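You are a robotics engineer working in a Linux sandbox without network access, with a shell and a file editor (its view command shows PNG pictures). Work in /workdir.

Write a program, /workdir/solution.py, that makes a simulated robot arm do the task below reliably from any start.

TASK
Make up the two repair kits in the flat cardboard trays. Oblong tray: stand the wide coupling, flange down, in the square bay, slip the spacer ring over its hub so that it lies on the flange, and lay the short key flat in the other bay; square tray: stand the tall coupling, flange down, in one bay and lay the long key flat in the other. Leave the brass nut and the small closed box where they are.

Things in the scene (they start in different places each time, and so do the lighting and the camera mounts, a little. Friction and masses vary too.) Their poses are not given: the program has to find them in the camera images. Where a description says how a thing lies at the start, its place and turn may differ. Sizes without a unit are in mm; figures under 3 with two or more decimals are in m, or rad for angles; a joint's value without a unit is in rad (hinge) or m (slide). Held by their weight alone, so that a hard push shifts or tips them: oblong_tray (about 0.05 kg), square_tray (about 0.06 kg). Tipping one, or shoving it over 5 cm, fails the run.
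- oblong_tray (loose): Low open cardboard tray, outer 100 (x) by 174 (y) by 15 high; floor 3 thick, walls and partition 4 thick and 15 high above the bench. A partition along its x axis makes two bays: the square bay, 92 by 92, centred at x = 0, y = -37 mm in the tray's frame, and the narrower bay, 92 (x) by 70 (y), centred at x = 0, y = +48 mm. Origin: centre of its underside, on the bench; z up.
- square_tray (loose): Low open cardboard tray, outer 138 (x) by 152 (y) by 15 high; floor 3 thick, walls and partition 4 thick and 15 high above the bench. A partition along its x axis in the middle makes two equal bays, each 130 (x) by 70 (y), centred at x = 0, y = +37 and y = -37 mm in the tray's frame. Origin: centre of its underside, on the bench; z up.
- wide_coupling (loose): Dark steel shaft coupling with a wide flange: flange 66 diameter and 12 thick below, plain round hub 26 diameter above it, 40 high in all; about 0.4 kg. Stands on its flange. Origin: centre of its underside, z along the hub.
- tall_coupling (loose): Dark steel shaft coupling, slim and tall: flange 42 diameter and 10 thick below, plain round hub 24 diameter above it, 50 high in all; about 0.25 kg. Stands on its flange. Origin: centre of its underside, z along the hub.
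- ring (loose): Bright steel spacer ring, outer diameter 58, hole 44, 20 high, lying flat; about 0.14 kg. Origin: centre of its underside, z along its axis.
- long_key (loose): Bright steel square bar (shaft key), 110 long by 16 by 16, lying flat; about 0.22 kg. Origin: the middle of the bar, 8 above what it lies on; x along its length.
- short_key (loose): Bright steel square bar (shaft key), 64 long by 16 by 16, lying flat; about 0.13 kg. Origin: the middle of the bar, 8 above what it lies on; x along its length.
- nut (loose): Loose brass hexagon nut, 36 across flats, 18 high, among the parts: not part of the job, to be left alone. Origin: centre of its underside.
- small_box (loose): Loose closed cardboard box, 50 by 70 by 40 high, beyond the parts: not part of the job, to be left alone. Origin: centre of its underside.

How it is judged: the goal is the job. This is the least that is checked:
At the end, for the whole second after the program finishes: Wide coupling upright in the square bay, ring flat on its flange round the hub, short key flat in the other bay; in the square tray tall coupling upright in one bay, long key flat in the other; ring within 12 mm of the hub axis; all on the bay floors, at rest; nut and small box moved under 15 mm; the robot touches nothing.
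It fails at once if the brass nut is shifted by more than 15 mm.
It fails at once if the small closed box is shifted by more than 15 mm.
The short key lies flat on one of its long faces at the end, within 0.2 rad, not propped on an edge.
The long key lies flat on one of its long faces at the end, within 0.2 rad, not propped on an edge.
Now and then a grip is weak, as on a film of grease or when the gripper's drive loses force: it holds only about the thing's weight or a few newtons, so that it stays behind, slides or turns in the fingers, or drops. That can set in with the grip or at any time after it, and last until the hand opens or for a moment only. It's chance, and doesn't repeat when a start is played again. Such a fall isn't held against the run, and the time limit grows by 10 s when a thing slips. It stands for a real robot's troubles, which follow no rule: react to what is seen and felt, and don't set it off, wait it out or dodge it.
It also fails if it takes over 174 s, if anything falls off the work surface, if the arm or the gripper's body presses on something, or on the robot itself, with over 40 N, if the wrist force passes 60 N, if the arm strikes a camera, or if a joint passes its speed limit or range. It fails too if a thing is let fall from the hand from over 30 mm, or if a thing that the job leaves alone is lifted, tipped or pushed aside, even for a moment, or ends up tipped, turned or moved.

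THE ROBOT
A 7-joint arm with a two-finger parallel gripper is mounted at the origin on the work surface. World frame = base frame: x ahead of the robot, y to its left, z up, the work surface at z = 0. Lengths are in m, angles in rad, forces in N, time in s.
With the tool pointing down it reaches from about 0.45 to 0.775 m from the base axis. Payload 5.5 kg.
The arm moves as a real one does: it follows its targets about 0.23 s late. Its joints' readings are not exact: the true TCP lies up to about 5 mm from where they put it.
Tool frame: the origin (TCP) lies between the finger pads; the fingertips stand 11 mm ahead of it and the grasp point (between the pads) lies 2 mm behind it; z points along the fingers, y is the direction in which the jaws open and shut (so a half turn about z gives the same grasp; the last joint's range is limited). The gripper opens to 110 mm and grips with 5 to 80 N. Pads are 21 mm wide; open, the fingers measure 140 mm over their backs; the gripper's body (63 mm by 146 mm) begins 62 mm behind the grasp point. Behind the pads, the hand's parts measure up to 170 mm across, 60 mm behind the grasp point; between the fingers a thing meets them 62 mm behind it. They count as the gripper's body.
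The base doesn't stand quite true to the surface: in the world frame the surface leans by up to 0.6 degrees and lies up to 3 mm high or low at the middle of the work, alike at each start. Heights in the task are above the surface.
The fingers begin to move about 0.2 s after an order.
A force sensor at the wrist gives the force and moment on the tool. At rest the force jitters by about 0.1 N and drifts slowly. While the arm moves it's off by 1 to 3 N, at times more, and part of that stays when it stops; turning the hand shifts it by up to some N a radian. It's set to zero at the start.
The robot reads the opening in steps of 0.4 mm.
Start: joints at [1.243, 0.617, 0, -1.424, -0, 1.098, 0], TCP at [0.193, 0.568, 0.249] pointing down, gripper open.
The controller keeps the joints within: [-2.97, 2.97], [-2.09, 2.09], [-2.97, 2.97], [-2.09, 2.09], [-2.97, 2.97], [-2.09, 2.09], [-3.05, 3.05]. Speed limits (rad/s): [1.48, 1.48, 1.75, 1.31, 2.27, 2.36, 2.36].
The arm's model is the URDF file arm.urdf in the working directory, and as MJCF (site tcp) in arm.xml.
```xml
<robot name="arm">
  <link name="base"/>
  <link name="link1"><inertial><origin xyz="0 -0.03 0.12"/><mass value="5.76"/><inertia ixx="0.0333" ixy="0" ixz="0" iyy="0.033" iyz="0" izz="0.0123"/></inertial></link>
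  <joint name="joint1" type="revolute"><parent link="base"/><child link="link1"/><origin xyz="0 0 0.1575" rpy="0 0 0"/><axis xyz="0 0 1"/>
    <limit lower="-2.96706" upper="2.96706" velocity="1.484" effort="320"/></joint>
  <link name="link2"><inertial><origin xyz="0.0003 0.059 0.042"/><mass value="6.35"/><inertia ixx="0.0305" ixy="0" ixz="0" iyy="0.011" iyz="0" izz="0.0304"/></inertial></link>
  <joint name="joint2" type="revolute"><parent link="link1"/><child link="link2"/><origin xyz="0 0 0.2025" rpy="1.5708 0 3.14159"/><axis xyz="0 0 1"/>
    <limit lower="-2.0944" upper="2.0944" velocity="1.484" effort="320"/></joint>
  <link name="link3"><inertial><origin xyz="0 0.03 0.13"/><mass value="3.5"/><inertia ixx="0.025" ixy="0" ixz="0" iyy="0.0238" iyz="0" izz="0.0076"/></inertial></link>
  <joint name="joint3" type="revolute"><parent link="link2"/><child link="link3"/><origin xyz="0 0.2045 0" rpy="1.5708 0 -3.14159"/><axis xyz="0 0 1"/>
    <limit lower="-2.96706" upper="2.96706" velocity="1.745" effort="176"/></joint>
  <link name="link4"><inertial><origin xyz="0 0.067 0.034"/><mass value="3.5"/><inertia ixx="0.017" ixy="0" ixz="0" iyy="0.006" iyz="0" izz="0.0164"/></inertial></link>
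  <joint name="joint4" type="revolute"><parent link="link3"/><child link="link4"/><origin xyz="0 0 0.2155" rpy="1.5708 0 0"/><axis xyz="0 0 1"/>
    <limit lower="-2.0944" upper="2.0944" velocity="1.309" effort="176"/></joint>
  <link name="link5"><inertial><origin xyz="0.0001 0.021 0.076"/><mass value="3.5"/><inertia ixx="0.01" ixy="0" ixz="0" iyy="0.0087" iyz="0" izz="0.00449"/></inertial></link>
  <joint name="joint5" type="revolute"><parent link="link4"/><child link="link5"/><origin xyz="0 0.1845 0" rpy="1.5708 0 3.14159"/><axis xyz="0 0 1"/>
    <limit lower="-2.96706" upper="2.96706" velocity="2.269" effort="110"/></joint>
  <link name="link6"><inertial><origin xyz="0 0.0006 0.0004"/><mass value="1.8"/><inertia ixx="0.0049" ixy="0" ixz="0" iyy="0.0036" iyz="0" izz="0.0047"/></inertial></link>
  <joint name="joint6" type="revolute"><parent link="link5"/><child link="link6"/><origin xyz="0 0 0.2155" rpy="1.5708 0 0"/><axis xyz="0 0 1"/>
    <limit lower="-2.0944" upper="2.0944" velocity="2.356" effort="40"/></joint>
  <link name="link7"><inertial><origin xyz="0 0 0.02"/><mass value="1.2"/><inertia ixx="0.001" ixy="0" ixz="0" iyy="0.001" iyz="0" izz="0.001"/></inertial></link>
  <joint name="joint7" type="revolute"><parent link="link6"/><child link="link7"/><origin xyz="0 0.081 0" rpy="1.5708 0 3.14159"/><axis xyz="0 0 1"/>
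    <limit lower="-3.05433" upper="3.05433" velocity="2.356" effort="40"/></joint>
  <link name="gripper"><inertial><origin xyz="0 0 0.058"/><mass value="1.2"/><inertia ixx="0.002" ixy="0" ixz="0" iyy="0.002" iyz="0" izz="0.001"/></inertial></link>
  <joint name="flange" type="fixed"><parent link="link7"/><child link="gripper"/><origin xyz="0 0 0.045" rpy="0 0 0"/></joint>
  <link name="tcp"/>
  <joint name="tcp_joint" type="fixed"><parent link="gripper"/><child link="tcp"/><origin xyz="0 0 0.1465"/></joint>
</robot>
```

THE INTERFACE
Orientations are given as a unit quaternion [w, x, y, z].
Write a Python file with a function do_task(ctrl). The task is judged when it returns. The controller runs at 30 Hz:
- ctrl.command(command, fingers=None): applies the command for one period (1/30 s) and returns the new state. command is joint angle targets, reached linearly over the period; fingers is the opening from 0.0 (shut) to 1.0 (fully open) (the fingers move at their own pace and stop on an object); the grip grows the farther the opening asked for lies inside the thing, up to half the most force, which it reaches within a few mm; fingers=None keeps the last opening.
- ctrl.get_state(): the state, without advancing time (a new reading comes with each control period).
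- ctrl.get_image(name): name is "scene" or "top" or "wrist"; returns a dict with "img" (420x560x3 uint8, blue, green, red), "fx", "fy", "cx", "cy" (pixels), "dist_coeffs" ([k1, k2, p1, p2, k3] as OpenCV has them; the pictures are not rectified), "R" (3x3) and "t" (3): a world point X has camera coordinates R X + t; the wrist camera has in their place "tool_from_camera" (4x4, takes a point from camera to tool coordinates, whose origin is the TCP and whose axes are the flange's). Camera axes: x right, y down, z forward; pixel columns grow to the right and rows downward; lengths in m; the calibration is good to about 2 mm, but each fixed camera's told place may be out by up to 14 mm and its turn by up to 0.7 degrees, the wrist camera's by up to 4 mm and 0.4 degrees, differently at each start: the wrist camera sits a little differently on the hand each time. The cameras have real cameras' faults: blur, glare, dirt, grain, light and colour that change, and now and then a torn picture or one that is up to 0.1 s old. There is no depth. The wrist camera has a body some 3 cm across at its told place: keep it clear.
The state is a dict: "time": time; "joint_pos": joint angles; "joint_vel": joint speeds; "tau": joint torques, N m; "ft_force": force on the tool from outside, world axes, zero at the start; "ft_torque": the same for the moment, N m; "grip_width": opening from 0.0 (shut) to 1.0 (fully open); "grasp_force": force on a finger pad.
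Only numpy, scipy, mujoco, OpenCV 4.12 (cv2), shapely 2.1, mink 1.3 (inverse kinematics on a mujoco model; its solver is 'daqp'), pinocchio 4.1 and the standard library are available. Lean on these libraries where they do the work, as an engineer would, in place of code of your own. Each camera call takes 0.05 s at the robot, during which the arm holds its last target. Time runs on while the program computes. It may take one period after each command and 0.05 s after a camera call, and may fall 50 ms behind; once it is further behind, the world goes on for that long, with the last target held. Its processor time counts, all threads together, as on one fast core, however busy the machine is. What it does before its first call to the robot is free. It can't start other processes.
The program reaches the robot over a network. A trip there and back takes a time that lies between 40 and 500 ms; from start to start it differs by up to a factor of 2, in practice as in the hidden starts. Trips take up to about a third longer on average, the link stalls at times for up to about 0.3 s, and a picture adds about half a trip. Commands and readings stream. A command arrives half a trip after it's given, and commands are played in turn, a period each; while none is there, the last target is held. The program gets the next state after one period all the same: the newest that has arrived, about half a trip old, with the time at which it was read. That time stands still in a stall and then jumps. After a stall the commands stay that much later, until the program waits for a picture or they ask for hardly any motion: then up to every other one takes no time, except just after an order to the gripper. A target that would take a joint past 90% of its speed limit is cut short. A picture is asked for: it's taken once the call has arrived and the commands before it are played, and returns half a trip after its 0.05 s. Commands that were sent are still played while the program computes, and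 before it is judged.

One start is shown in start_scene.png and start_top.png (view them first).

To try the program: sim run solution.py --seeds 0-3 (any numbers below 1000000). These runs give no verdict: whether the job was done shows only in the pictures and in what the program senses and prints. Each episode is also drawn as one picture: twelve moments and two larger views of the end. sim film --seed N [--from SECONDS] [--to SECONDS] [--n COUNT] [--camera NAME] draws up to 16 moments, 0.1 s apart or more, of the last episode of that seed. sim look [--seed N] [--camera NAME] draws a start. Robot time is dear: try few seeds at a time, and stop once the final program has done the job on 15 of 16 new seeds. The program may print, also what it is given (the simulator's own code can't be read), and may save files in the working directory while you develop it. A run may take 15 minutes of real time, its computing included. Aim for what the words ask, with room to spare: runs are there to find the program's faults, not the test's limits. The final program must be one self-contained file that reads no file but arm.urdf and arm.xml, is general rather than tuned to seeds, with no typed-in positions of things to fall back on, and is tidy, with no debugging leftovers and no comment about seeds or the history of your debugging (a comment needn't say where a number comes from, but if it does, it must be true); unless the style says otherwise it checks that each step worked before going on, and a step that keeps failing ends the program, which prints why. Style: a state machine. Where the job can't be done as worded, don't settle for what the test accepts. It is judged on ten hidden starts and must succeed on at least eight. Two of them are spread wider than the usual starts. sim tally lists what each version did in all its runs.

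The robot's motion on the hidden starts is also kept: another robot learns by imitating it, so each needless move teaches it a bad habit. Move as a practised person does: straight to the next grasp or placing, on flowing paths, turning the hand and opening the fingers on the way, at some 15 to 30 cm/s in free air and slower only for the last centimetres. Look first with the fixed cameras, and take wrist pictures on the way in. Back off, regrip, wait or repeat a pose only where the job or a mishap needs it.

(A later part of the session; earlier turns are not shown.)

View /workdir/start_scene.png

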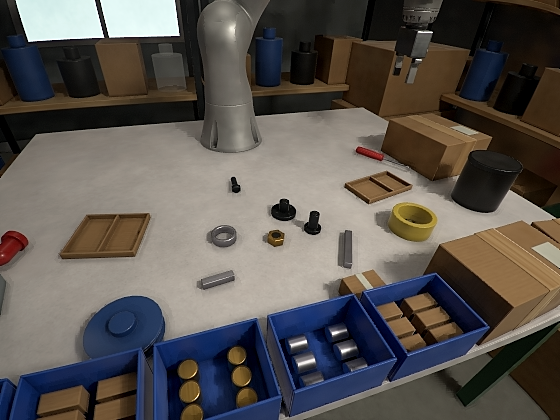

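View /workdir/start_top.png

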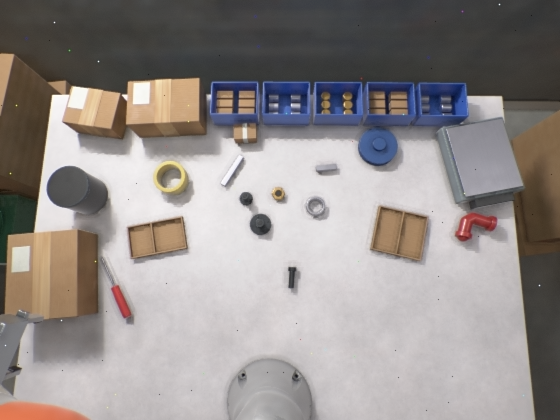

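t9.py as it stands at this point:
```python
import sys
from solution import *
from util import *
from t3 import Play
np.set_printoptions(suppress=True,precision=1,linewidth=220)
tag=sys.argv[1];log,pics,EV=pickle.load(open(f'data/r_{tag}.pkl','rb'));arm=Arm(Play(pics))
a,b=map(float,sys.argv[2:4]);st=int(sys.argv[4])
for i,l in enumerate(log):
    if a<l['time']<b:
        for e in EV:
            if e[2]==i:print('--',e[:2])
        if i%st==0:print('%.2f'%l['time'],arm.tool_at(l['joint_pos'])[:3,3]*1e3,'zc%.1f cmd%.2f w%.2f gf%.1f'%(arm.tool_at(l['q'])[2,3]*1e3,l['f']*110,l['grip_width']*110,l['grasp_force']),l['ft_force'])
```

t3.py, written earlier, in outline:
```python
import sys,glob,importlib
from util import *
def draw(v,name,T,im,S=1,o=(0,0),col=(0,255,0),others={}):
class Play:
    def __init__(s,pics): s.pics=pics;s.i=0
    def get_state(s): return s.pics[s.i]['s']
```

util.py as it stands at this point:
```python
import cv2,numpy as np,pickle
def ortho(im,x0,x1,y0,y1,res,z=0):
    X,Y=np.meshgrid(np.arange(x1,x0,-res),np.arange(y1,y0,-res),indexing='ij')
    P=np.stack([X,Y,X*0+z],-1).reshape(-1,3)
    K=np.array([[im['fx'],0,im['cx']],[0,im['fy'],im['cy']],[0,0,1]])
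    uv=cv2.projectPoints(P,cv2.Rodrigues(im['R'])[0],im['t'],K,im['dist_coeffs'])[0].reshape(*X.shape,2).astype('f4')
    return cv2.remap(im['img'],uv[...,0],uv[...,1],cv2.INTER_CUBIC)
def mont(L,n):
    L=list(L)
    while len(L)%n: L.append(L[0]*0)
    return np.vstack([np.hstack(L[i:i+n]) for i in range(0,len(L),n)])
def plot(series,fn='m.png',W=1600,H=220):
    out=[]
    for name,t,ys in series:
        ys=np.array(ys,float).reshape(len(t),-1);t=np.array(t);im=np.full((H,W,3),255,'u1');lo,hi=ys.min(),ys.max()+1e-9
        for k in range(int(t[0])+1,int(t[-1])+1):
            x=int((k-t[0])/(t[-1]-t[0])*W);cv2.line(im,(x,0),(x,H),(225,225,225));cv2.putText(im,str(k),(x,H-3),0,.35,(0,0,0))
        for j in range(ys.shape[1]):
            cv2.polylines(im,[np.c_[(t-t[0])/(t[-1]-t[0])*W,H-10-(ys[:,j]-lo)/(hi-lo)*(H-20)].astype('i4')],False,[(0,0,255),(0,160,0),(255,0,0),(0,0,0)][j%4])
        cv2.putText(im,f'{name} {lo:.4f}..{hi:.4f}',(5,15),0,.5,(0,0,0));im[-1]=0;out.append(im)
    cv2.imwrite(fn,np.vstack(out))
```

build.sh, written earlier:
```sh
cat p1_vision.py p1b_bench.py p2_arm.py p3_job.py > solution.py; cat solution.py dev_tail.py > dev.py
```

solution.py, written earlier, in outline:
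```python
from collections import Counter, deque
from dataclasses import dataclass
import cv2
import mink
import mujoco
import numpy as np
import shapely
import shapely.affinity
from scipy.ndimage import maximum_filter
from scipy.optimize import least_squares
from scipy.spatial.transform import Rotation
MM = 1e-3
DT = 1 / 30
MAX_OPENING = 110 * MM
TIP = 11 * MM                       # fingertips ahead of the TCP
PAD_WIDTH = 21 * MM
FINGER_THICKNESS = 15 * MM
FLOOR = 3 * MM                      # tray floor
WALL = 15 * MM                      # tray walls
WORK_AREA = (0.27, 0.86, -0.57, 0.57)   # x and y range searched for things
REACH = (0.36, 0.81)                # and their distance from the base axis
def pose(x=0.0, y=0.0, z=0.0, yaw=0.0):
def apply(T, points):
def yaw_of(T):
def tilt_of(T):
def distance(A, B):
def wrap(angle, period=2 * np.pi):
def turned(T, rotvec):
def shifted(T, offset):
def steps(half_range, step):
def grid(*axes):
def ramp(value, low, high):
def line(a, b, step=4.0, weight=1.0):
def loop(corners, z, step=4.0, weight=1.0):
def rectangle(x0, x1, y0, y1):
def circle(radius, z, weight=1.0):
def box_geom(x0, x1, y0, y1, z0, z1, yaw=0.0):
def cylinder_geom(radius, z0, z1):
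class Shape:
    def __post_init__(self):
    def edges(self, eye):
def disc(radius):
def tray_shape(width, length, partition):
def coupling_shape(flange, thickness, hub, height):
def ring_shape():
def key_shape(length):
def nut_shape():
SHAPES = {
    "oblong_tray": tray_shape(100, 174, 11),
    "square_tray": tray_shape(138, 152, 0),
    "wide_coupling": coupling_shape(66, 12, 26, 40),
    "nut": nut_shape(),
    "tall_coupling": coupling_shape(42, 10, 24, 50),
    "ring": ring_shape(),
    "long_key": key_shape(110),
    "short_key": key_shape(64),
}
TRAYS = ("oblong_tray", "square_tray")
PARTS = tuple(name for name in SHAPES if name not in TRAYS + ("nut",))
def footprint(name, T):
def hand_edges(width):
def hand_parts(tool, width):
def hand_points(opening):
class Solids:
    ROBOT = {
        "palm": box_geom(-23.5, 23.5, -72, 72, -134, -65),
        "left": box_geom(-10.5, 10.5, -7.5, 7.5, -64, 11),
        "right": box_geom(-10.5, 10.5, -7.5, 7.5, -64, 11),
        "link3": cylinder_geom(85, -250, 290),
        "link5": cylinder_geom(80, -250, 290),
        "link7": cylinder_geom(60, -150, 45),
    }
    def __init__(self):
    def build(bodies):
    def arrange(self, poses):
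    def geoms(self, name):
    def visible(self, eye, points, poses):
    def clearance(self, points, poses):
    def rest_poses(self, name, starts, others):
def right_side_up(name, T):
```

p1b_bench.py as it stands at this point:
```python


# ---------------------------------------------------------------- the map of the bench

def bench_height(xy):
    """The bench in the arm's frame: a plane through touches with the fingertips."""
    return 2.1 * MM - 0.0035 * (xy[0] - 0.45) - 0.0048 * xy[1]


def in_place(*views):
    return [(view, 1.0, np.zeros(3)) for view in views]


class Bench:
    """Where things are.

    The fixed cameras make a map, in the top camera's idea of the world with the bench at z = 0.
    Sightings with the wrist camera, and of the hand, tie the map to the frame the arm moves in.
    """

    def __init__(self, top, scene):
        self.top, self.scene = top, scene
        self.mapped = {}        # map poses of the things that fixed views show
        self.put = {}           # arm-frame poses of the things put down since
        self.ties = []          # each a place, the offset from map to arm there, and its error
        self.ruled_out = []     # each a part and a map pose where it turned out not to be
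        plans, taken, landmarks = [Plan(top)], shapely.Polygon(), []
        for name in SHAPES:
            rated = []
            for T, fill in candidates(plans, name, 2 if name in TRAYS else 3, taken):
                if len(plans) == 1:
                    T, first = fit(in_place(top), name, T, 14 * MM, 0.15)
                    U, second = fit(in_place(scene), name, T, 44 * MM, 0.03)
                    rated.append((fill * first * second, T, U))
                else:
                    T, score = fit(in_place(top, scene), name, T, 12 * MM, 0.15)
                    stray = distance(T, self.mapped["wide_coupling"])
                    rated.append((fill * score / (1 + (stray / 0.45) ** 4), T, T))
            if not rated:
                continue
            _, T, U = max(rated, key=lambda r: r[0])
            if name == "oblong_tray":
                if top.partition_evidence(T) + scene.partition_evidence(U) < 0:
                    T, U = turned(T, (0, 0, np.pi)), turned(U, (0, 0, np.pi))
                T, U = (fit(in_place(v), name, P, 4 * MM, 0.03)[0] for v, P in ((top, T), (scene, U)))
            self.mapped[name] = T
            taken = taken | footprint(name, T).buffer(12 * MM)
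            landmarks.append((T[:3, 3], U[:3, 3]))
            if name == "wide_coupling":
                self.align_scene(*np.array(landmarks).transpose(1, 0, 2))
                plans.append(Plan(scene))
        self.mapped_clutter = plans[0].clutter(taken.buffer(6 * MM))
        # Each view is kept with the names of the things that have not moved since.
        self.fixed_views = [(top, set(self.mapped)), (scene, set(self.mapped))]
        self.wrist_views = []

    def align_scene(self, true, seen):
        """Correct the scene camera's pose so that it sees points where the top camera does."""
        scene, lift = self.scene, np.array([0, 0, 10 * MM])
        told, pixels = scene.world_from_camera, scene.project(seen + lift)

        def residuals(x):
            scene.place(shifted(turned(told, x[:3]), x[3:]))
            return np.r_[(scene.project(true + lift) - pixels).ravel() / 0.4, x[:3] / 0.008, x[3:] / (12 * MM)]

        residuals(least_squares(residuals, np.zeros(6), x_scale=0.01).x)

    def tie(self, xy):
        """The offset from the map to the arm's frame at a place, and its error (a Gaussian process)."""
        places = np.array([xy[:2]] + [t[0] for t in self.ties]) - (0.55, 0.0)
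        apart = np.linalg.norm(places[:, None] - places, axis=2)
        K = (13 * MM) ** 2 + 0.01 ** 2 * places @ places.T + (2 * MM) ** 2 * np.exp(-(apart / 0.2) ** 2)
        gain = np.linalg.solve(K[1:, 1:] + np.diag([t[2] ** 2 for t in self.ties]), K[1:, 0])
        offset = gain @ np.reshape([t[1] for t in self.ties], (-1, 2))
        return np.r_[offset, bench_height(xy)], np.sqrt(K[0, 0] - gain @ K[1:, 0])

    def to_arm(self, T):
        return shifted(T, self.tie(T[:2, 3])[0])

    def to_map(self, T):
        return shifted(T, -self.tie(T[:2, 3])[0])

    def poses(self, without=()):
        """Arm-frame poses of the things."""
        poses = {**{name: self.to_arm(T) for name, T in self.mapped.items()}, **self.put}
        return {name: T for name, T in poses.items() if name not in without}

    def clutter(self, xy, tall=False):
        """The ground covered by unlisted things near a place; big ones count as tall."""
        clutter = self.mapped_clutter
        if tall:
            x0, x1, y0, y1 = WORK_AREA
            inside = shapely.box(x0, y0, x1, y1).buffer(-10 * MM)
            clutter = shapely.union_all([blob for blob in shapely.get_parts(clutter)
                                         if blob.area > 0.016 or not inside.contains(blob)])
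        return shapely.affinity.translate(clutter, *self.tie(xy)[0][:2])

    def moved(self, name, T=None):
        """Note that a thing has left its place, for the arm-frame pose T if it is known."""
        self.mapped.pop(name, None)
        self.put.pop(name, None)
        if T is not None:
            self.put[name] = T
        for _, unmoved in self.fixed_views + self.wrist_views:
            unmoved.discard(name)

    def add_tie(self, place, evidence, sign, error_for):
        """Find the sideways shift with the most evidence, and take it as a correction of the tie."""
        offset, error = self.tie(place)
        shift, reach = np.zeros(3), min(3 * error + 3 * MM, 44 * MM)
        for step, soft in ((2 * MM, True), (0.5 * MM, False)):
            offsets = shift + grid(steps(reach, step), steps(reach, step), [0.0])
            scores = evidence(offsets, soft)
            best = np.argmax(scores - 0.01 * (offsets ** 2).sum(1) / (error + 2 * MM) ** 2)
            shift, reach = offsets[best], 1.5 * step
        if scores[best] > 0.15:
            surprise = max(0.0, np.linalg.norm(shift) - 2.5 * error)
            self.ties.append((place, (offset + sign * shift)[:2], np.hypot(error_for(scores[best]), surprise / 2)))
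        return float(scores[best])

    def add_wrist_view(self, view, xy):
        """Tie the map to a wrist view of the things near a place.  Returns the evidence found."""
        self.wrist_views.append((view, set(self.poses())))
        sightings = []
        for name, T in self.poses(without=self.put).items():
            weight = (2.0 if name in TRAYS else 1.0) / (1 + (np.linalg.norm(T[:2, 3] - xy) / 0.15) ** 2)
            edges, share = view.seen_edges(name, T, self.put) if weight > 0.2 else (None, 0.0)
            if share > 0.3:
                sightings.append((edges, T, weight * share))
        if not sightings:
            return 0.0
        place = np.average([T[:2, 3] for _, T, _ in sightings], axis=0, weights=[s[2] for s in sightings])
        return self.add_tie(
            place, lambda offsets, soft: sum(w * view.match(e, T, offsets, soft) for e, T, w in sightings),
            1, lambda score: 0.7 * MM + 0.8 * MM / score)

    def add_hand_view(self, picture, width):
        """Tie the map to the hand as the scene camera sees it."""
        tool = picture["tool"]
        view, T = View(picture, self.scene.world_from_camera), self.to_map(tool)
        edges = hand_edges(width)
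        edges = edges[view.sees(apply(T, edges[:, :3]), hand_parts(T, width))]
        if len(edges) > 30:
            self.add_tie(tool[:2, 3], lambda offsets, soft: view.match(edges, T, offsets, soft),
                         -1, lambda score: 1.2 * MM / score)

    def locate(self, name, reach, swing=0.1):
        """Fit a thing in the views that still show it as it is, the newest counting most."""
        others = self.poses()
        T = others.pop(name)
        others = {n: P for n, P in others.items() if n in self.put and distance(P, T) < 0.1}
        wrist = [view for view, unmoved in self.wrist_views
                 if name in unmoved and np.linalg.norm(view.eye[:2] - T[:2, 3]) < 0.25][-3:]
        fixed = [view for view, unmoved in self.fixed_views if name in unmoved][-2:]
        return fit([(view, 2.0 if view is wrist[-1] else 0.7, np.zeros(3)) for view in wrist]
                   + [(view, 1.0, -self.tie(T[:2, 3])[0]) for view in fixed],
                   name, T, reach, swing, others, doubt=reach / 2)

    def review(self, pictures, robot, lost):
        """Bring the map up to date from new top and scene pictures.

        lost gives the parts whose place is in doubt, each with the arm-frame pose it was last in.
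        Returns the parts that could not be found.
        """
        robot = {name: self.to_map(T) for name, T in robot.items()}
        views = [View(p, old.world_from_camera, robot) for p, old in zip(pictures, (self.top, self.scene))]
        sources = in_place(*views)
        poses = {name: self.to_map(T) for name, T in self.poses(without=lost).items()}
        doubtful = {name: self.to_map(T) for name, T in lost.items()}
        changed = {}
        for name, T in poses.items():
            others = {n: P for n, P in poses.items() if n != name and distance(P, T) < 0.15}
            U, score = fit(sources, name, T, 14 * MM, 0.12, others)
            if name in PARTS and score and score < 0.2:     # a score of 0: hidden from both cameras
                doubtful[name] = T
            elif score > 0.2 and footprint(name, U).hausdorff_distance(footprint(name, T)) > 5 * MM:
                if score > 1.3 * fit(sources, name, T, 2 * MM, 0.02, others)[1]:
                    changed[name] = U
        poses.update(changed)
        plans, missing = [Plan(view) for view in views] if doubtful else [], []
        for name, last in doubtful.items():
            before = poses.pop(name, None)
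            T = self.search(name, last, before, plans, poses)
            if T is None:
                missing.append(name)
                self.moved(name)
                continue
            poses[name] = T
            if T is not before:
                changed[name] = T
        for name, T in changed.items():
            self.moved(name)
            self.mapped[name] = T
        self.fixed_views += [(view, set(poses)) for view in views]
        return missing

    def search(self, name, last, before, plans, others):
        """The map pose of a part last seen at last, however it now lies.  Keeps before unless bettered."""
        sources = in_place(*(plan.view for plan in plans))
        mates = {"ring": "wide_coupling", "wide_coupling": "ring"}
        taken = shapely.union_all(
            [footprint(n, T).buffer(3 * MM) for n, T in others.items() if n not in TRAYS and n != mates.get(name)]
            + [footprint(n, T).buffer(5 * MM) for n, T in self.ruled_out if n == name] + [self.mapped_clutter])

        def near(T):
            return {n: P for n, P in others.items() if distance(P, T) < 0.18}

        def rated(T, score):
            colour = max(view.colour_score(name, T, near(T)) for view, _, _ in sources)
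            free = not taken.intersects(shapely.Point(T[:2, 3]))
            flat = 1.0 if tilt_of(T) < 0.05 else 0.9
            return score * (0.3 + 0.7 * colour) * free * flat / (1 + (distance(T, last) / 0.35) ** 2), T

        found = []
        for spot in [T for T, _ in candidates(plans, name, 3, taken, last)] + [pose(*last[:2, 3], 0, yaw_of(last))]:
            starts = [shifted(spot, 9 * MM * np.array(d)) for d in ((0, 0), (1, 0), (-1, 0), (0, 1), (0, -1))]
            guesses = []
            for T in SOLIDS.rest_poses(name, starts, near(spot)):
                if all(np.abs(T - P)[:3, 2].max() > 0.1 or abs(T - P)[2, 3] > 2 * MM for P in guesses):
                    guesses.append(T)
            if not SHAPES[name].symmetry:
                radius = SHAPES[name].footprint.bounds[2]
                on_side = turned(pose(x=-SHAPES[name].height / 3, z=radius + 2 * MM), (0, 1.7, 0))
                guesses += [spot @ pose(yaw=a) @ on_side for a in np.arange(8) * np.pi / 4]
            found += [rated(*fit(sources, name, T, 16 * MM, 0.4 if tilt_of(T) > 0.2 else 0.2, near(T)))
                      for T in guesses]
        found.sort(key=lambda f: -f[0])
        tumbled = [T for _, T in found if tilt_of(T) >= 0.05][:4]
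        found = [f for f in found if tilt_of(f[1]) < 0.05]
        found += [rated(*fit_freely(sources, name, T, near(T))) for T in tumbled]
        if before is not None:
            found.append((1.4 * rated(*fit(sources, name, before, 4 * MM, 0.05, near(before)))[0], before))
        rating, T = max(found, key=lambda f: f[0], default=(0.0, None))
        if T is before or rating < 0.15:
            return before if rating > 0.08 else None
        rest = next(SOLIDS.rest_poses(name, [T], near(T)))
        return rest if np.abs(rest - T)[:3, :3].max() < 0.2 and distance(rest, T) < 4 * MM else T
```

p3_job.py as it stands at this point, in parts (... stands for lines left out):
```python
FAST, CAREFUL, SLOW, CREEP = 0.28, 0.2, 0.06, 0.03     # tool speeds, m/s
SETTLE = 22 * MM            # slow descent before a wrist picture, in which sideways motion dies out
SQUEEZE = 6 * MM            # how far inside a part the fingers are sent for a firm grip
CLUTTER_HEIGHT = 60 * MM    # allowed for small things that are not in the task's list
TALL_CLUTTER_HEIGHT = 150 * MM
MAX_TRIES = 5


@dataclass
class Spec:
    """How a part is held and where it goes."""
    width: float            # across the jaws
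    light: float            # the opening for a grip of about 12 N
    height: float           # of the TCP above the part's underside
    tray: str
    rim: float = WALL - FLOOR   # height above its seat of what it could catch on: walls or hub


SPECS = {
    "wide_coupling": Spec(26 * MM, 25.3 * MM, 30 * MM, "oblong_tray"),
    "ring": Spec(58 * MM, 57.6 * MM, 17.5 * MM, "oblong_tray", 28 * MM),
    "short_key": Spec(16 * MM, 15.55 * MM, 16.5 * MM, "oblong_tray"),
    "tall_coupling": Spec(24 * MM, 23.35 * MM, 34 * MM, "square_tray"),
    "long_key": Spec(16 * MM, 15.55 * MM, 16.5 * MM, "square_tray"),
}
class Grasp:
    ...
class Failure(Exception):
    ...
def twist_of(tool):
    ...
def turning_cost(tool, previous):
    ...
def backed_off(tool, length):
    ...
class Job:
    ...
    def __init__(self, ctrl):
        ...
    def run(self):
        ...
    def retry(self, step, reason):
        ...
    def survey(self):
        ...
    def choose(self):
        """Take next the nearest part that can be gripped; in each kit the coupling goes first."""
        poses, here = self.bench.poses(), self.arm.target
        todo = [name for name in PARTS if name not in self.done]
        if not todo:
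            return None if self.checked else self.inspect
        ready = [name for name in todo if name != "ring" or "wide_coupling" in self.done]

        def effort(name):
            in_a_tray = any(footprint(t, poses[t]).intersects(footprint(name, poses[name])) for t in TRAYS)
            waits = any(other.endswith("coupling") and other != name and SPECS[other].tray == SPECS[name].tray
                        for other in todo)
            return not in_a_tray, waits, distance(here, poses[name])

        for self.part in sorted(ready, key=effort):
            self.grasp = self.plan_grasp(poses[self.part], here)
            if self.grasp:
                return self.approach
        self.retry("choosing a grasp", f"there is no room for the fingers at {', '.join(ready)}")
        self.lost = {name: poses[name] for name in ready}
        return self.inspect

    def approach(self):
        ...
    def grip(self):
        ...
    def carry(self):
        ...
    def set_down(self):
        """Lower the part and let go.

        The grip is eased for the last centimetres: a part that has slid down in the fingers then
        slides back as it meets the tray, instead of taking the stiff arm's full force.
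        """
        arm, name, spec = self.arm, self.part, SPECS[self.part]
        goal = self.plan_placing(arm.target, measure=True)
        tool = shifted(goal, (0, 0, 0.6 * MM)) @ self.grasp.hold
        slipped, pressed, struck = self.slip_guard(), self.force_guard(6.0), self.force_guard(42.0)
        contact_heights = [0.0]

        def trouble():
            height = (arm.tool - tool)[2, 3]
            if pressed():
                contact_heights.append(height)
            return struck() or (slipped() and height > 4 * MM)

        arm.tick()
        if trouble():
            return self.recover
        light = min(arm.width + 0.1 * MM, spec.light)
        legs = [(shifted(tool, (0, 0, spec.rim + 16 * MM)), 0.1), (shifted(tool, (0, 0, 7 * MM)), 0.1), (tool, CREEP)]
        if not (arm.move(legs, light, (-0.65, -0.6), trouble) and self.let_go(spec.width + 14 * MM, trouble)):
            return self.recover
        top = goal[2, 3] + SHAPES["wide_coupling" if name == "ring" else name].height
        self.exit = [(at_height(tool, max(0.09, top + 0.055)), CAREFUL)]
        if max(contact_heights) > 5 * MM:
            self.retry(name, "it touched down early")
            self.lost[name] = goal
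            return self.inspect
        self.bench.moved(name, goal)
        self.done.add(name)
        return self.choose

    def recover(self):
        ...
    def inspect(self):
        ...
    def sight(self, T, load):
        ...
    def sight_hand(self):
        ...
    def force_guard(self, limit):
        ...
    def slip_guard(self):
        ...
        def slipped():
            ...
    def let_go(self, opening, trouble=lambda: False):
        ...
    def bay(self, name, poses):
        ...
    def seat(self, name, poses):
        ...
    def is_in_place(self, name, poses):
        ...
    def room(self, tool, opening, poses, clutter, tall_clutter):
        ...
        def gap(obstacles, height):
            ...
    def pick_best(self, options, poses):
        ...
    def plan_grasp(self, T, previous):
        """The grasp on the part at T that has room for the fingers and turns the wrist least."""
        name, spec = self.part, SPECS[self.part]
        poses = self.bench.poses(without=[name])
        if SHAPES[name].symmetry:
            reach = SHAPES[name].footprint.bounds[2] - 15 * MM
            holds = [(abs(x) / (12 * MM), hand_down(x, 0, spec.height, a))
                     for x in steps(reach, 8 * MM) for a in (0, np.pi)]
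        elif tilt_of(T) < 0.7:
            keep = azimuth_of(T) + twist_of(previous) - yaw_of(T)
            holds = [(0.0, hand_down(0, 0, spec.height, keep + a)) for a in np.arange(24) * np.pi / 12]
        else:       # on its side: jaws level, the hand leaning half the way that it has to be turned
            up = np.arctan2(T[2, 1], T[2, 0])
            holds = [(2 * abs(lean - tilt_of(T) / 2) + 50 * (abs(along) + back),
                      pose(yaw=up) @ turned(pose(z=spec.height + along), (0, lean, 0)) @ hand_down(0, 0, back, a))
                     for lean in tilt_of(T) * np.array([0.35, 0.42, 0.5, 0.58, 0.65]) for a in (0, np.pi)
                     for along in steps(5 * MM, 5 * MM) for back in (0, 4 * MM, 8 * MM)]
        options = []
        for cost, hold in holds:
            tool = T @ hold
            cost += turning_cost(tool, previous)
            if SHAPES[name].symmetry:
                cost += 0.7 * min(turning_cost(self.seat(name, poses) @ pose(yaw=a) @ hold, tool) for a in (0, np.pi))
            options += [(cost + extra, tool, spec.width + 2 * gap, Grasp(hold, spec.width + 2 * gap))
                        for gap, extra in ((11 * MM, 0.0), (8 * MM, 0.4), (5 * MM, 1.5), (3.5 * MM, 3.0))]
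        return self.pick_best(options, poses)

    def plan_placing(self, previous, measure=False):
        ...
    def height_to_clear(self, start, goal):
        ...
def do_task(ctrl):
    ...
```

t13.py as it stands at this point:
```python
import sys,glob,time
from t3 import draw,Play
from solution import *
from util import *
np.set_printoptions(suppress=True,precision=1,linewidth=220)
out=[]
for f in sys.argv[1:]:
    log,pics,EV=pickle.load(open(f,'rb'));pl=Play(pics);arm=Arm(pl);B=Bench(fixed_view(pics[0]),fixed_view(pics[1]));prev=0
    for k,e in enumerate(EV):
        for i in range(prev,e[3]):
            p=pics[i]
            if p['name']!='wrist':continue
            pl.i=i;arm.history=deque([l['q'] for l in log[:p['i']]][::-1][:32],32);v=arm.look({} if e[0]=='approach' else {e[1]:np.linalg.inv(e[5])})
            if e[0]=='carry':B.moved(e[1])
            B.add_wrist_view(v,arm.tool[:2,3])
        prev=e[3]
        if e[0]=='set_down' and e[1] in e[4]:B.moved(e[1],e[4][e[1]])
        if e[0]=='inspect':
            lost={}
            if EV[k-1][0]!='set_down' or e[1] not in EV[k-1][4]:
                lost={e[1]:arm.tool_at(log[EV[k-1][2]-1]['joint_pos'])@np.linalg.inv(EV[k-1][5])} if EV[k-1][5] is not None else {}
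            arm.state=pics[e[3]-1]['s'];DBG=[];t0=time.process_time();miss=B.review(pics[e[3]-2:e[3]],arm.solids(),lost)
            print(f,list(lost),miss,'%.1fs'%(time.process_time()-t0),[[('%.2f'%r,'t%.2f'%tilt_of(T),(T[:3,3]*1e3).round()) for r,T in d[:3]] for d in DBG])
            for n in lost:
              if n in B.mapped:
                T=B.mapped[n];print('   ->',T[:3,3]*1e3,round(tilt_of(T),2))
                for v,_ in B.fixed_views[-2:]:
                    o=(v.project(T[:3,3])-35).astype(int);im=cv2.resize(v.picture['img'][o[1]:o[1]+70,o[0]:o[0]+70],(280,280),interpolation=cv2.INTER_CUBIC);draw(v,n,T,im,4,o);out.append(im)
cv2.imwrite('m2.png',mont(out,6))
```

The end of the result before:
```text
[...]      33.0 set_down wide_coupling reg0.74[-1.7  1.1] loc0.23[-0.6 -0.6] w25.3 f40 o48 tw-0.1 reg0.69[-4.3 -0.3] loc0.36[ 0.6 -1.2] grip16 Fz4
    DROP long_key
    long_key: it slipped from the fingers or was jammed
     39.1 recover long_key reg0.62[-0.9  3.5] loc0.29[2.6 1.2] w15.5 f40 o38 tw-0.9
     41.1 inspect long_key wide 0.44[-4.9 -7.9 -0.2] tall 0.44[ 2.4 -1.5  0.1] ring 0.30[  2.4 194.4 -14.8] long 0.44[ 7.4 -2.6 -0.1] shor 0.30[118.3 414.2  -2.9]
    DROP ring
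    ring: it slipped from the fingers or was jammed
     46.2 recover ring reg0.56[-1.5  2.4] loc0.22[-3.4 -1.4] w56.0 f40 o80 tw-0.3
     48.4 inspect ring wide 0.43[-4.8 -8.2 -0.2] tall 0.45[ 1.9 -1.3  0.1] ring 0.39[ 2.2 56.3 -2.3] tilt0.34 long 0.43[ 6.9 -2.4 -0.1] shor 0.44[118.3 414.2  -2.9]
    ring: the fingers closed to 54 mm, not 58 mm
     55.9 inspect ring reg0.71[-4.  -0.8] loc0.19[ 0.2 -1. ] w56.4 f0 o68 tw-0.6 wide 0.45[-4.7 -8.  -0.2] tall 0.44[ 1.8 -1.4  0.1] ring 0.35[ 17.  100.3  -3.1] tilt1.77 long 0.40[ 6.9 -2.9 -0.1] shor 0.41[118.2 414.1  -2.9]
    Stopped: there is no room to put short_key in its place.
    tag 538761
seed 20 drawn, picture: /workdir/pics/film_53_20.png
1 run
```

```bash
cd /workdir; cp data/r_538761.pkl data/d_20.pkl; cp data/r_104618.pkl data/d_13.pkl; python t13.py data/d_20.pkl data/d_13.pkl | grep -v '\->'; python t9.py 538761 52 54 3
cat > t15.py <<'E'
import sys,glob,time
from t3 import draw,Play
from solution import *
from util import *
np.set_printoptions(suppress=True,precision=1,linewidth=220)
out=[];E=[]
for f in sorted(glob.glob('data/r_*.pkl')):
    log,pics,EV=pickle.load(open(f,'rb'));pl=Play(pics);arm=Arm(pl)
    ins=[e for e in EV if e[0]=='inspect']
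    if not ins or log[0] is None:continue
    B=Bench(fixed_view(pics[0]),fixed_view(pics[1]));M=dict(B.mapped);prev=0;res=[];truth={}
    for k,e in enumerate(EV):
        if e[0]=='set_down' and e[1] in e[4] and e[1] in('wide_coupling','tall_coupling','short_key','long_key'):
            nx=[x for x in EV[k:] if x[0]=='inspect']
            if not nx:continue
            x=nx[0];arm.state=pics[x[3]-1]['s'];V=[View(p,o.world_from_camera,arm.solids()) for p,o in zip(pics[x[3]-2:x[3]],(B.top,B.scene))]
            tr=SPECS[e[1]].tray;G=M[tr]@np.linalg.inv(e[4][tr])@e[4][e[1]];U,s=fit(in_place(*V),e[1],G,.014,.05);truth.setdefault(tr,[]).append((e[4][e[1]]-U)[:2,3])
    for e in EV:
        for i in range(prev,e[3]):
            p=pics[i]
            if p['name']!='wrist':continue
            pl.i=i;arm.history=deque([l['q'] for l in log[:p['i']]][::-1][:32],32);v=arm.look({} if e[0]=='approach' else {e[1]:np.linalg.inv(e[5])})
            if e[0]=='carry':B.moved(e[1])
            hand=i+1<len(pics) and pics[i+1]['name']=='scene';h=None
            def H():
                pl.i=i+1;B.add_hand_view(arm.picture('scene'),arm.width)
            first=not B.ties
            if hand and first:H()
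            n=len(B.ties);sc=B.add_wrist_view(v,arm.tool[:2,3]);w=B.ties[-1][1] if len(B.ties)>n else np.zeros(2)
            if hand and not first:H();h=B.ties[-1][1]
            if e[0]=='carry' and SPECS[e[1]].tray in truth:
                tr=SPECS[e[1]].tray;t=np.mean(truth[tr],0);T,s=B.locate(tr,.006,.03);err=((T-M[tr])[:2,3]-t)*1e3;E.append(np.linalg.norm(err))
                lum=np.percentile(p['img'][100:300,150:410].max(2),75)
                if len(sys.argv)>1 and (lum<70 or E[-1]>3.5):print(f,e[1][:4],'lum',lum,'reg%.2f'%sc,'wrist',(w-t)*1e3,'hand',h if h is None else (h-t)*1e3,'tie',(B.tie(T[:2,3])[0][:2]-t)*1e3,'loc',err)
                if E[-1]>5:
                    im=p['img'];im=(255*(im/np.percentile(im,99.5)).clip(0,1)**.5).astype('u1');draw(v,tr,shifted(B.to_arm(M[tr]),t-B.tie(T[:2,3])[0][:2]),im);out.append(im[:330])
        prev=e[3]
        if e[0]=='set_down' and e[1] in e[4]:B.moved(e[1],e[4][e[1]])
print(len(E),np.percentile(E,[50,90,100]))
if out:cv2.imwrite('m.png',mont(out[:6],3))
E
python t15.py v
```

View /workdir/m2.png

View /workdir/m.png

```text
data/d_20.pkl ['tall_coupling'] [] 0.8s []
data/d_20.pkl ['wide_coupling'] [] 0.7s []
data/d_20.pkl ['long_key'] [] 0.9s []
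data/d_20.pkl ['ring'] [] 1.2s []
data/d_20.pkl ['ring'] [] 1.2s []
data/d_13.pkl ['tall_coupling'] [] 0.6s []
data/d_13.pkl ['wide_coupling'] [] 1.0s []
data/d_13.pkl ['short_key'] [] 1.5s []
data/d_13.pkl ['ring'] [] 1.2s []
data/d_13.pkl ['tall_coupling'] [] 0.6s []
data/d_13.pkl ['long_key'] [] 0.8s []
52.03 [ 553.4 -257.2   83.4] zc37.4 cmd68.00 w68.09 gf0.0 [ 1.3 -1.1  1.1]
52.13 [ 553.5 -262.    71.9] zc33.3 cmd68.00 w68.09 gf0.0 [ 1.7 -1.8  1.1]
52.23 [ 553.5 -267.1   59. ] zc32.2 cmd68.00 w68.09 gf0.0 [ 1.5 -2.3  0.1]
52.33 [ 553.5 -271.2   48. ] zc32.1 cmd68.00 w68.09 gf0.0 [ 1.1 -2.5 -0.8]
52.43 [ 554.  -273.8   40.8] zc32.1 cmd65.71 w68.09 gf7.2 [ 5.7  0.6 13.3]
52.53 [ 553.6 -275.3   36.3] zc32.1 cmd58.86 w68.09 gf0.8 [ 1.8 -1.4  1. ]
52.63 [ 553.4 -276.1   34. ] zc32.1 cmd52.00 w68.09 gf0.5 [ 2.  -1.6  0.6]
52.73 [ 553.4 -276.5   33. ] zc32.1 cmd52.00 w68.09 gf0.4 [ 2.  -1.5  0.3]
52.83 [ 553.4 -276.6   32.5] zc32.1 cmd52.00 w64.31 gf0.4 [ 2.3 -1.4  0.4]
52.93 [ 553.4 -276.7   32.3] zc32.1 cmd52.00 w57.88 gf0.4 [ 2.5 -1.5  0.4]
53.03 [ 553.4 -276.7   32.2] zc32.1 cmd58.72 w52.96 gf0.4 [ 2.3 -1.4  0.6]
53.13 [ 553.4 -276.8   32.2] zc32.1 cmd68.00 w52.20 gf0.4 [ 2.2 -1.5  0.6]
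53.23 [ 553.4 -276.8   32.2] zc32.1 cmd68.00 w52.20 gf0.4 [ 2.2 -1.5  0.6]
53.33 [ 553.4 -276.8   32.2] zc32.1 cmd68.00 w51.82 gf0.4 [ 2.1 -1.5  0.6]
-- ('grip', 'ring')
53.43 [ 553.3 -276.8   32.1] zc32.2 cmd68.00 w60.52 gf0.0 [ 1.5 -1.6 -0.1]
53.53 [ 553.3 -276.8   32.1] zc35.2 cmd68.00 w66.96 gf0.0 [ 1.6 -1.6  0. ]
53.63 [ 553.3 -276.8   32.1] zc46.8 cmd68.00 w67.71 gf0.2 [ 1.2 -1.8 -0.2]
53.73 [ 553.3 -276.8   32.4] zc65.5 cmd68.00 w68.09 gf0.0 [ 1.5 -1.7 -0.4]
53.83 [ 553.3 -276.8   35. ] zc84.7 cmd68.00 w68.09 gf0.0 [ 1.8 -1.6 -1.2]
53.93 [ 553.3 -276.9   42.6] zc99.0 cmd68.00 w68.09 gf0.0 [ 1.4 -2.2 -1.6]
data/r_106957.pkl tall lum 57.0 reg0.89 wrist [-4.1  0. ] hand None tie [-3.9 -0.1] loc [-3.9 -0. ]
data/r_106957.pkl wide lum 17.0 reg0.21 wrist [1.3 6.6] hand [1.3 6.6] tie [1.5 6.2] loc [1.4 6.2]
data/r_106957.pkl long lum 43.0 reg0.49 wrist [-3.8  0.8] hand None tie [-3.8  0.1] loc [-3.9  0.8]
data/r_106957.pkl shor lum 52.0 reg0.19 wrist [4.9 6. ] hand None tie [3.  5.6] loc [2.9 5. ]
data/r_106957.pkl ring lum 15.0 reg0.22 wrist [1.9 4.8] hand None tie [2.6 5.5] loc [1.9 5. ]
data/r_215384.pkl wide lum 38.0 reg0.31 wrist [-1.4 -3.8] hand [-1.4 -3.8] tie [-1.6 -3.2] loc [-2.2 -3.2]
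data/r_215384.pkl ring lum 42.0 reg0.21 wrist [-2.2 -3.9] hand None tie [-1.9 -3.2] loc [-1.9 -3.1]
data/r_215384.pkl tall lum 40.0 reg0.48 wrist [ 0.9 -3.3] hand [ 0.9 -3.3] tie [ 0.6 -3.6] loc [ 1.2 -3. ]
data/r_215384.pkl long lum 27.0 reg0.49 wrist [-1.   1.6] hand None tie [-0.1 -1.2] loc [ 1.1 -0.5]
data/r_215384.pkl shor lum 20.0 reg0.59 wrist [-3.8 -3.5] hand None tie [-2.8 -3.3] loc [-3.4 -3.2]
data/r_224094.pkl tall lum 47.0 reg0.49 wrist [ 1.1 -2.4] hand [ 1.1 -2.4] tie [ 1.2 -2.6] loc [ 0.6 -2. ]
data/r_224094.pkl long lum 43.0 reg0.98 wrist [-0.6  2.3] hand None tie [0.  0.5] loc [-0.6  1.9]
data/r_224094.pkl wide lum 47.0 reg0.34 wrist [1.1 3.1] hand [1.1 3.1] tie [0.5 2.4] loc [0.5 0.6]
data/r_224094.pkl ring lum 40.0 reg0.42 wrist [-0.1 -0.6] hand None tie [0.2 1.1] loc [ 0.2 -0.1]
data/r_224094.pkl shor lum 50.0 reg0.45 wrist [-2.8  0.6] hand None tie [-0.7  0.9] loc [-2.5  0.3]
data/r_283994.pkl tall lum 17.0 reg0.57 wrist [ 2.1 -4.6] hand None tie [ 2.7 -4.7] loc [ 2.6 -4.7]
data/r_283994.pkl wide lum 37.0 reg0.56 wrist [ 5.8 -2.2] hand None tie [ 5.6 -2. ] loc [ 6.1 -2.5]
data/r_283994.pkl long lum 20.0 reg0.50 wrist [5.1 0.2] hand [5.1 0.2] tie [ 3.6 -2.9] loc [ 4.1 -2.2]
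data/r_283994.pkl ring lum 22.0 reg0.33 wrist [ 3.8 -9.9] hand [ 3.8 -9.9] tie [ 4.5 -3.8] loc [ 4.5 -5.5]
data/r_283994.pkl shor lum 30.0 reg0.66 wrist [ 0.5 -7.8] hand None tie [ 2.9 -5.5] loc [ 1.7 -4.1]
data/r_284842.pkl ring lum 67.0 reg0.94 wrist [0.3 2.2] hand None tie [0.7 2.4] loc [0.7 2.4]
data/r_538761.pkl tall lum 27.0 reg0.70 wrist [ 2.6 -0.5] hand None tie [ 1.4 -1. ] loc [ 2.8 -1. ]
data/r_538761.pkl wide lum 43.0 reg0.68 wrist [-7.3 -7.6] hand None tie [-5.8 -7. ] loc [-7.  -7.6]
data/r_779783.pkl tall lum 93.0 reg0.00 wrist [-6.6 -1.8] hand [4.  1.3] tie [3.4 1.1] loc [3.4 1.1]
59 [ 2.3  5.4 10.3]
```

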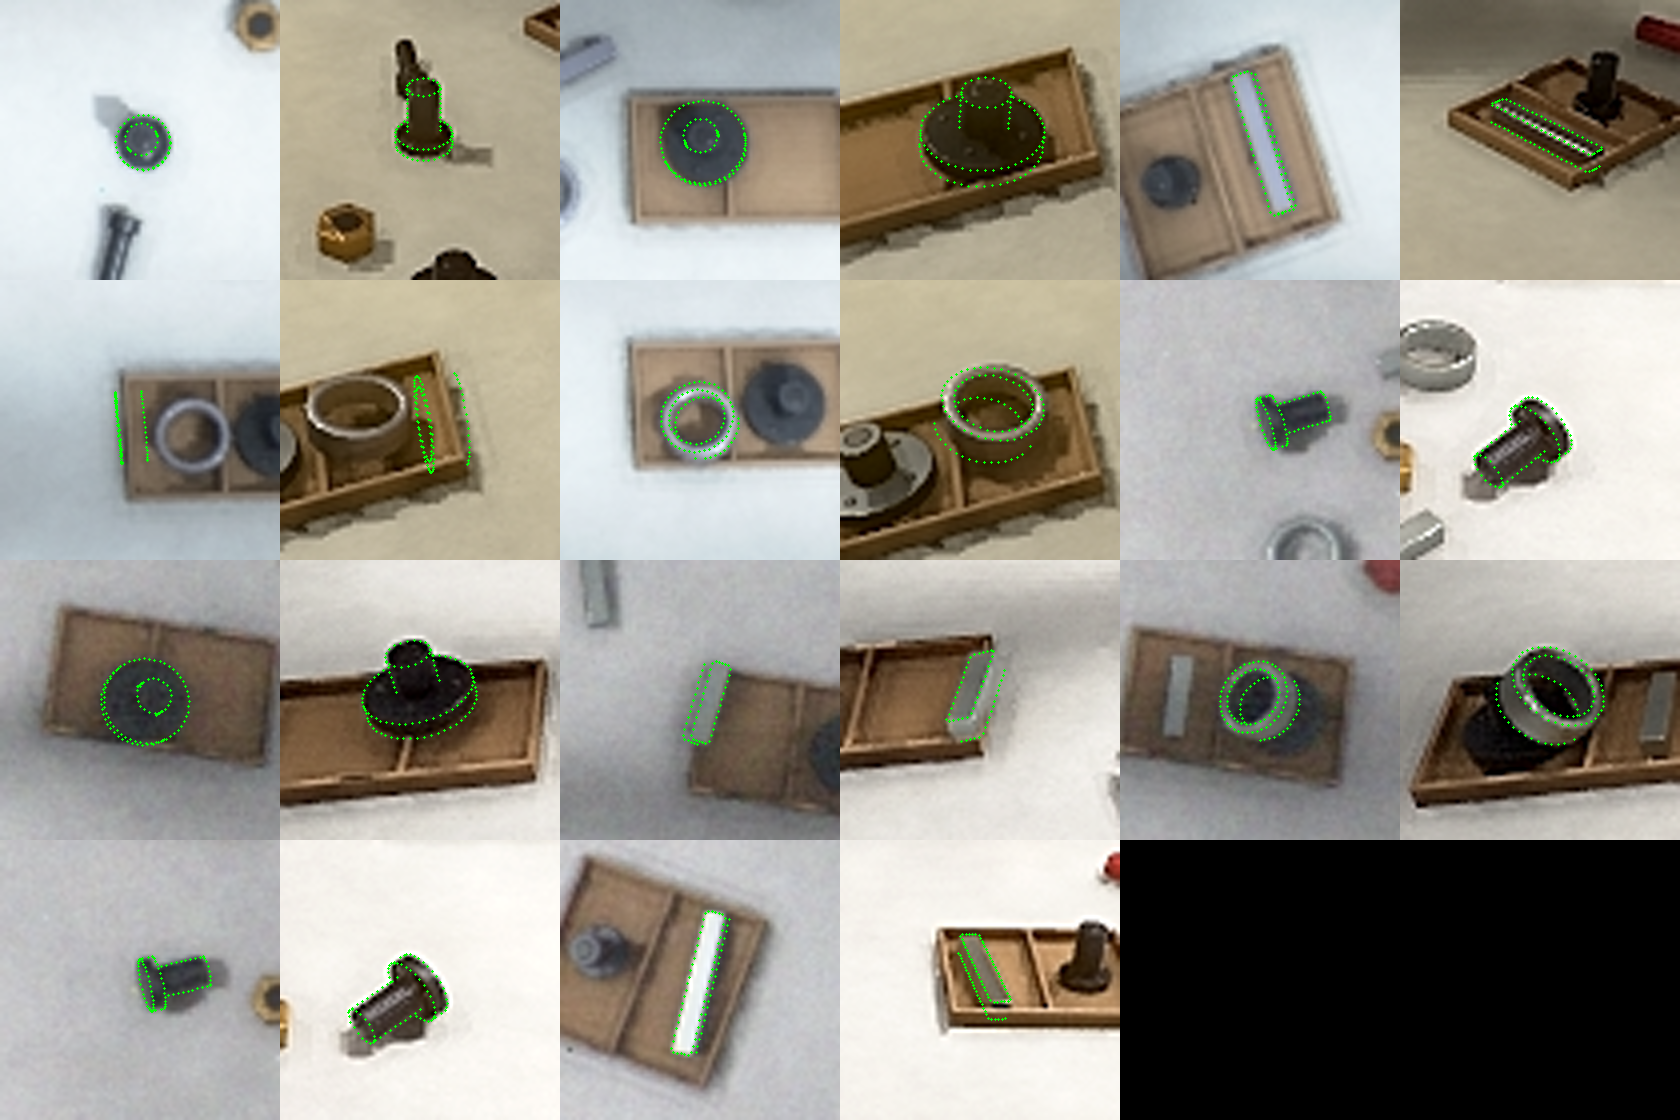

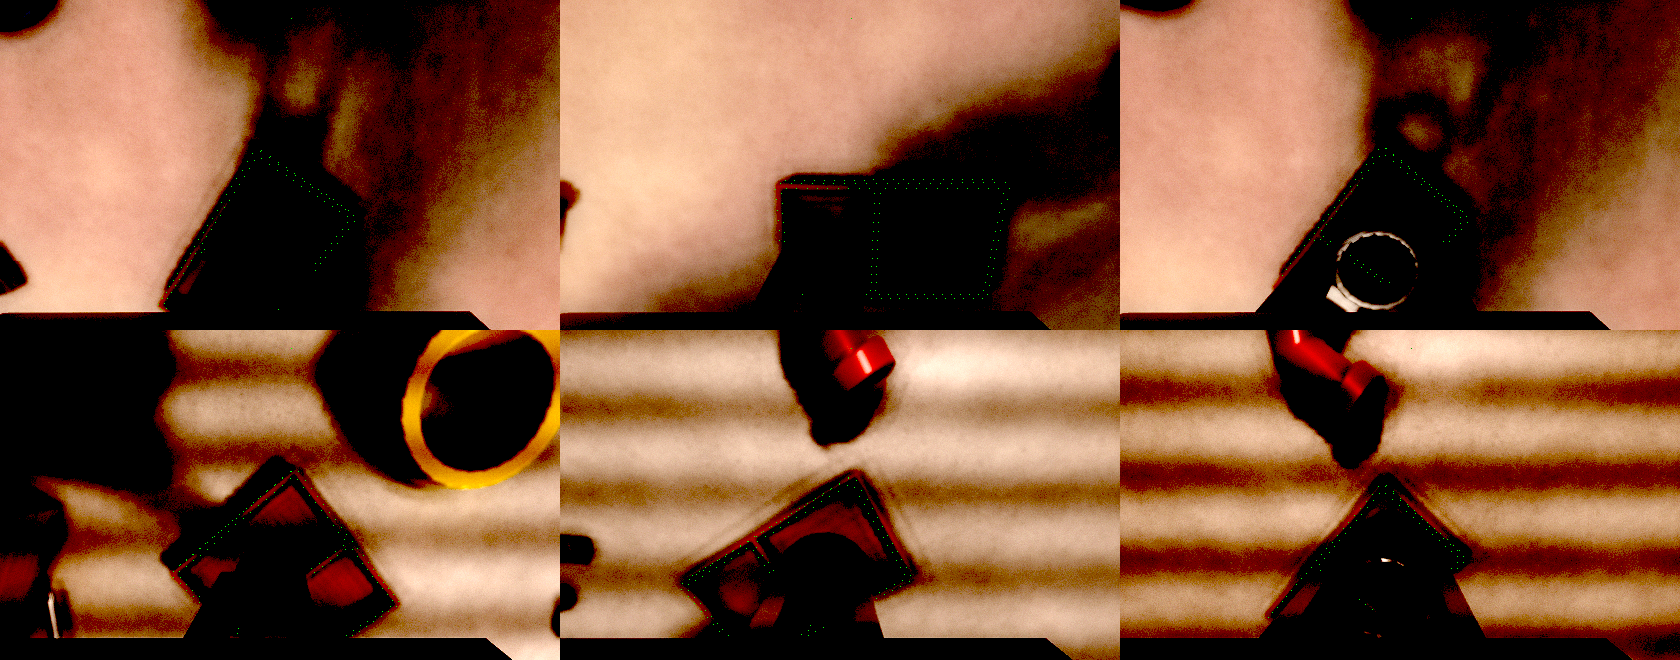

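```bash
cd /workdir; python - <<'E'
def rep(s,a,b):
    assert a in s,a
    return s.replace(a,b)
s=open('p1b_bench.py').read()
s=rep(s,'''            + [footprint(n, T).buffer(5 * MM) for n, T in self.ruled_out if n == name] + [self.mapped_clutter])''','''            + [self.mapped_clutter])''')
s=rep(s,'''            flat = 1.0 if tilt_of(T) < 0.05 else 0.9
            return score * (0.3 + 0.7 * colour) * free * flat / (1 + (distance(T, last) / 0.35) ** 2), T
''','''            likely = (1.0 if tilt_of(T) < 0.05 else 0.9) / (1 + (distance(T, last) / 0.35) ** 2)
            likely *= 0.7 ** sum(n == name and distance(P, T) < 8 * MM for n, P in self.misses)
            return score * (0.3 + 0.7 * colour) * free * likely, T
''')
s=rep(s,"self.ruled_out = []     # each a part and a map pose where it turned out not to be","self.misses = []        # each a part and a map pose where the fingers closed on nothing")
s=rep(s,"            if not SHAPES[name].symmetry:\n",'            if name.endswith("coupling"):\n')
open('p1b_bench.py','w').write(s)
s=open('p3_job.py').read()
s=s.replace("ruled_out","misses")
s=rep(s,"    light: float            # the opening for a grip of about 12 N\n","")
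for x in("25.3","57.6","15.55","23.35"): s=s.replace(f" {x} * MM,","")
s=rep(s,"        light = min(arm.width + 0.1 * MM, spec.light)\n",'        light = arm.width + (0.05 if arm.state["grasp_force"] > 30 else -0.35) * MM    # gives 10 to 20 N\n')
s=rep(s,'''        for self.part in sorted(ready, key=effort):
''','''        def blocked(name):
            seat = footprint(name, self.seat(name, poses)).buffer(10 * MM)
            return any(other != name and seat.intersects(footprint(other, poses[other])) for other in todo)

        for self.part in sorted((name for name in ready if not blocked(name)), key=effort):
''')
s=rep(s,'''f"there is no room for the fingers at {', '.join(ready)}")''','''f"there is no room to take or to place {', '.join(ready)}")''')
s=rep(s,'''            holds = [(abs(x) / (12 * MM), hand_down(x, 0, spec.height, a))
                     for x in steps(reach, 8 * MM) for a in (0, np.pi)]
''','''            holds = [(abs(x) / (12 * MM) + extra, hand_down(x, 0, spec.height + up, a))
                     for x in steps(reach, 8 * MM) for a in (0, np.pi) for up, extra in ((0, 0), (4 * MM, 2.5))]
''')
s=rep(s,'''            holds = [(0.0, hand_down(0, 0, spec.height, keep + a)) for a in np.arange(24) * np.pi / 12]
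''','''            holds = [(extra, hand_down(0, 0, spec.height + up, keep + a)) for a in np.arange(24) * np.pi / 12
                     for up, extra in ((0, 0), (4.5 * MM, 1.5), (8.5 * MM, 2.5))]
''')
s=rep(s,"            up = np.arctan2(T[2, 1], T[2, 0])\n","            top = np.arctan2(T[2, 1], T[2, 0])\n");s=rep(s,"pose(yaw=up)","pose(yaw=top)")
s=rep(s,"elif tilt_of(T) < 0.7:",'elif tilt_of(T) < 0.7 or name == "ring":')
open('p3_job.py','w').write(s)
s=open('t15.py').read().replace("v=arm.look(","arm.joints=log[p['i']-1]['q'];v=arm.look(");open('t15.py','w').write(s)
s=open('t13.py').read().replace("v=arm.look(","arm.joints=log[p['i']-1]['q'];v=arm.look(").replace("            for n in lost:","""            for n in lost:
              j=Job.__new__(Job);j.arm=arm;j.bench=B;j.part=n;j.key_side=1;t0=time.process_time();g=n in B.mapped and j.plan_grasp(B.poses()[n],arm.tool);print('   grasp',n,g and (g.hold[:3,3]*1e3,g.opening),round(time.process_time()-t0,2))""");open('t13.py','w').write(s)
E
sh build.sh; python t13.py data/d_20.pkl data/d_13.pkl | grep -v '^data'; python t15.py v | grep -v 'hand None'
```

```text
   grasp tall_coupling (array([ 0.,  0., 34.]), 0.046) 0.0
   -> [430.   38.4  -0.1] 0.0
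   grasp wide_coupling (array([ 0.,  0., 30.]), 0.048) 0.01
   -> [ 575.6 -278.1   12.2] 0.29
   grasp long_key (array([ 0. ,  0. , 16.5]), 0.026000000000000002) 0.02
   -> [367.3 235.9   2.9] 0.0
   grasp ring (array([ 0.,  0., 22.]), 0.07400000000000001) 0.03
   -> [ 557.4 -281.4   12.8] 0.35
   grasp ring (array([ 0.,  0., 22.]), 0.08) 0.03
   -> [ 538.9 -279.7   14.9] 0.39
   grasp tall_coupling (array([-6.2,  0.6, 39. ]), 0.046) 0.01
   -> [638.6 110.9  22.4] 1.79
   grasp wide_coupling (array([ 0.,  0., 30.]), 0.048) 0.01
   -> [ 518.4 -268.    14.9] 0.0
   grasp short_key (array([ 0. ,  0. , 16.5]), 0.038) 0.01
   -> [ 566.2 -203.3   16.6] 0.29
   grasp ring (array([ 0. ,  0. , 17.5]), 0.08) 0.02
   -> [ 530.1 -304.4   30.2] 0.75
   grasp tall_coupling (array([-6.2, -0.4, 39. ]), 0.046) 0.01
   -> [641.  110.9  22.4] 1.79
   grasp long_key (array([16. ,  0. , 16.5]), 0.026000000000000002) 0.06
   -> [394.  228.8   2.8] 0.0
data/r_106957.pkl wide lum 17.0 reg0.22 wrist [6.6 5.3] hand [-0.3  1.7] tie [2.4 3.7] loc [2.3 3.8]
data/r_215384.pkl wide lum 38.0 reg0.30 wrist [-1.6 -3.8] hand [1.  0.4] tie [-0.2 -0.7] loc [-2. -3.]
data/r_215384.pkl tall lum 40.0 reg0.48 wrist [ 1.1 -3. ] hand [ 2.  -0.2] tie [ 1.3 -2.1] loc [ 1.3 -2.1]
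data/r_224094.pkl tall lum 47.0 reg0.49 wrist [ 1.4 -2.6] hand [-1.1 -1.4] tie [ 1.  -2.7] loc [ 0.4 -2.1]
data/r_224094.pkl wide lum 47.0 reg0.36 wrist [1.4 3.3] hand [0.8 0.2] tie [0.7 1.7] loc [0.7 0.5]
data/r_283994.pkl long lum 20.0 reg0.50 wrist [ 4.9 -0.2] hand [ 0.9 -3.1] tie [ 3.  -2.6] loc [ 4.2 -2. ]
data/r_283994.pkl ring lum 22.0 reg0.33 wrist [  4.1 -10. ] hand [ 2.3 -0.9] tie [ 3.5 -6.6] loc [ 4.7 -6.1]
data/r_779783.pkl tall lum 93.0 reg0.00 wrist [-6.6 -1.8] hand [ 2.9 -3.6] tie [3.4 0.6] loc [3.4 1.2]
59 [2.1 4.8 9.5]
```

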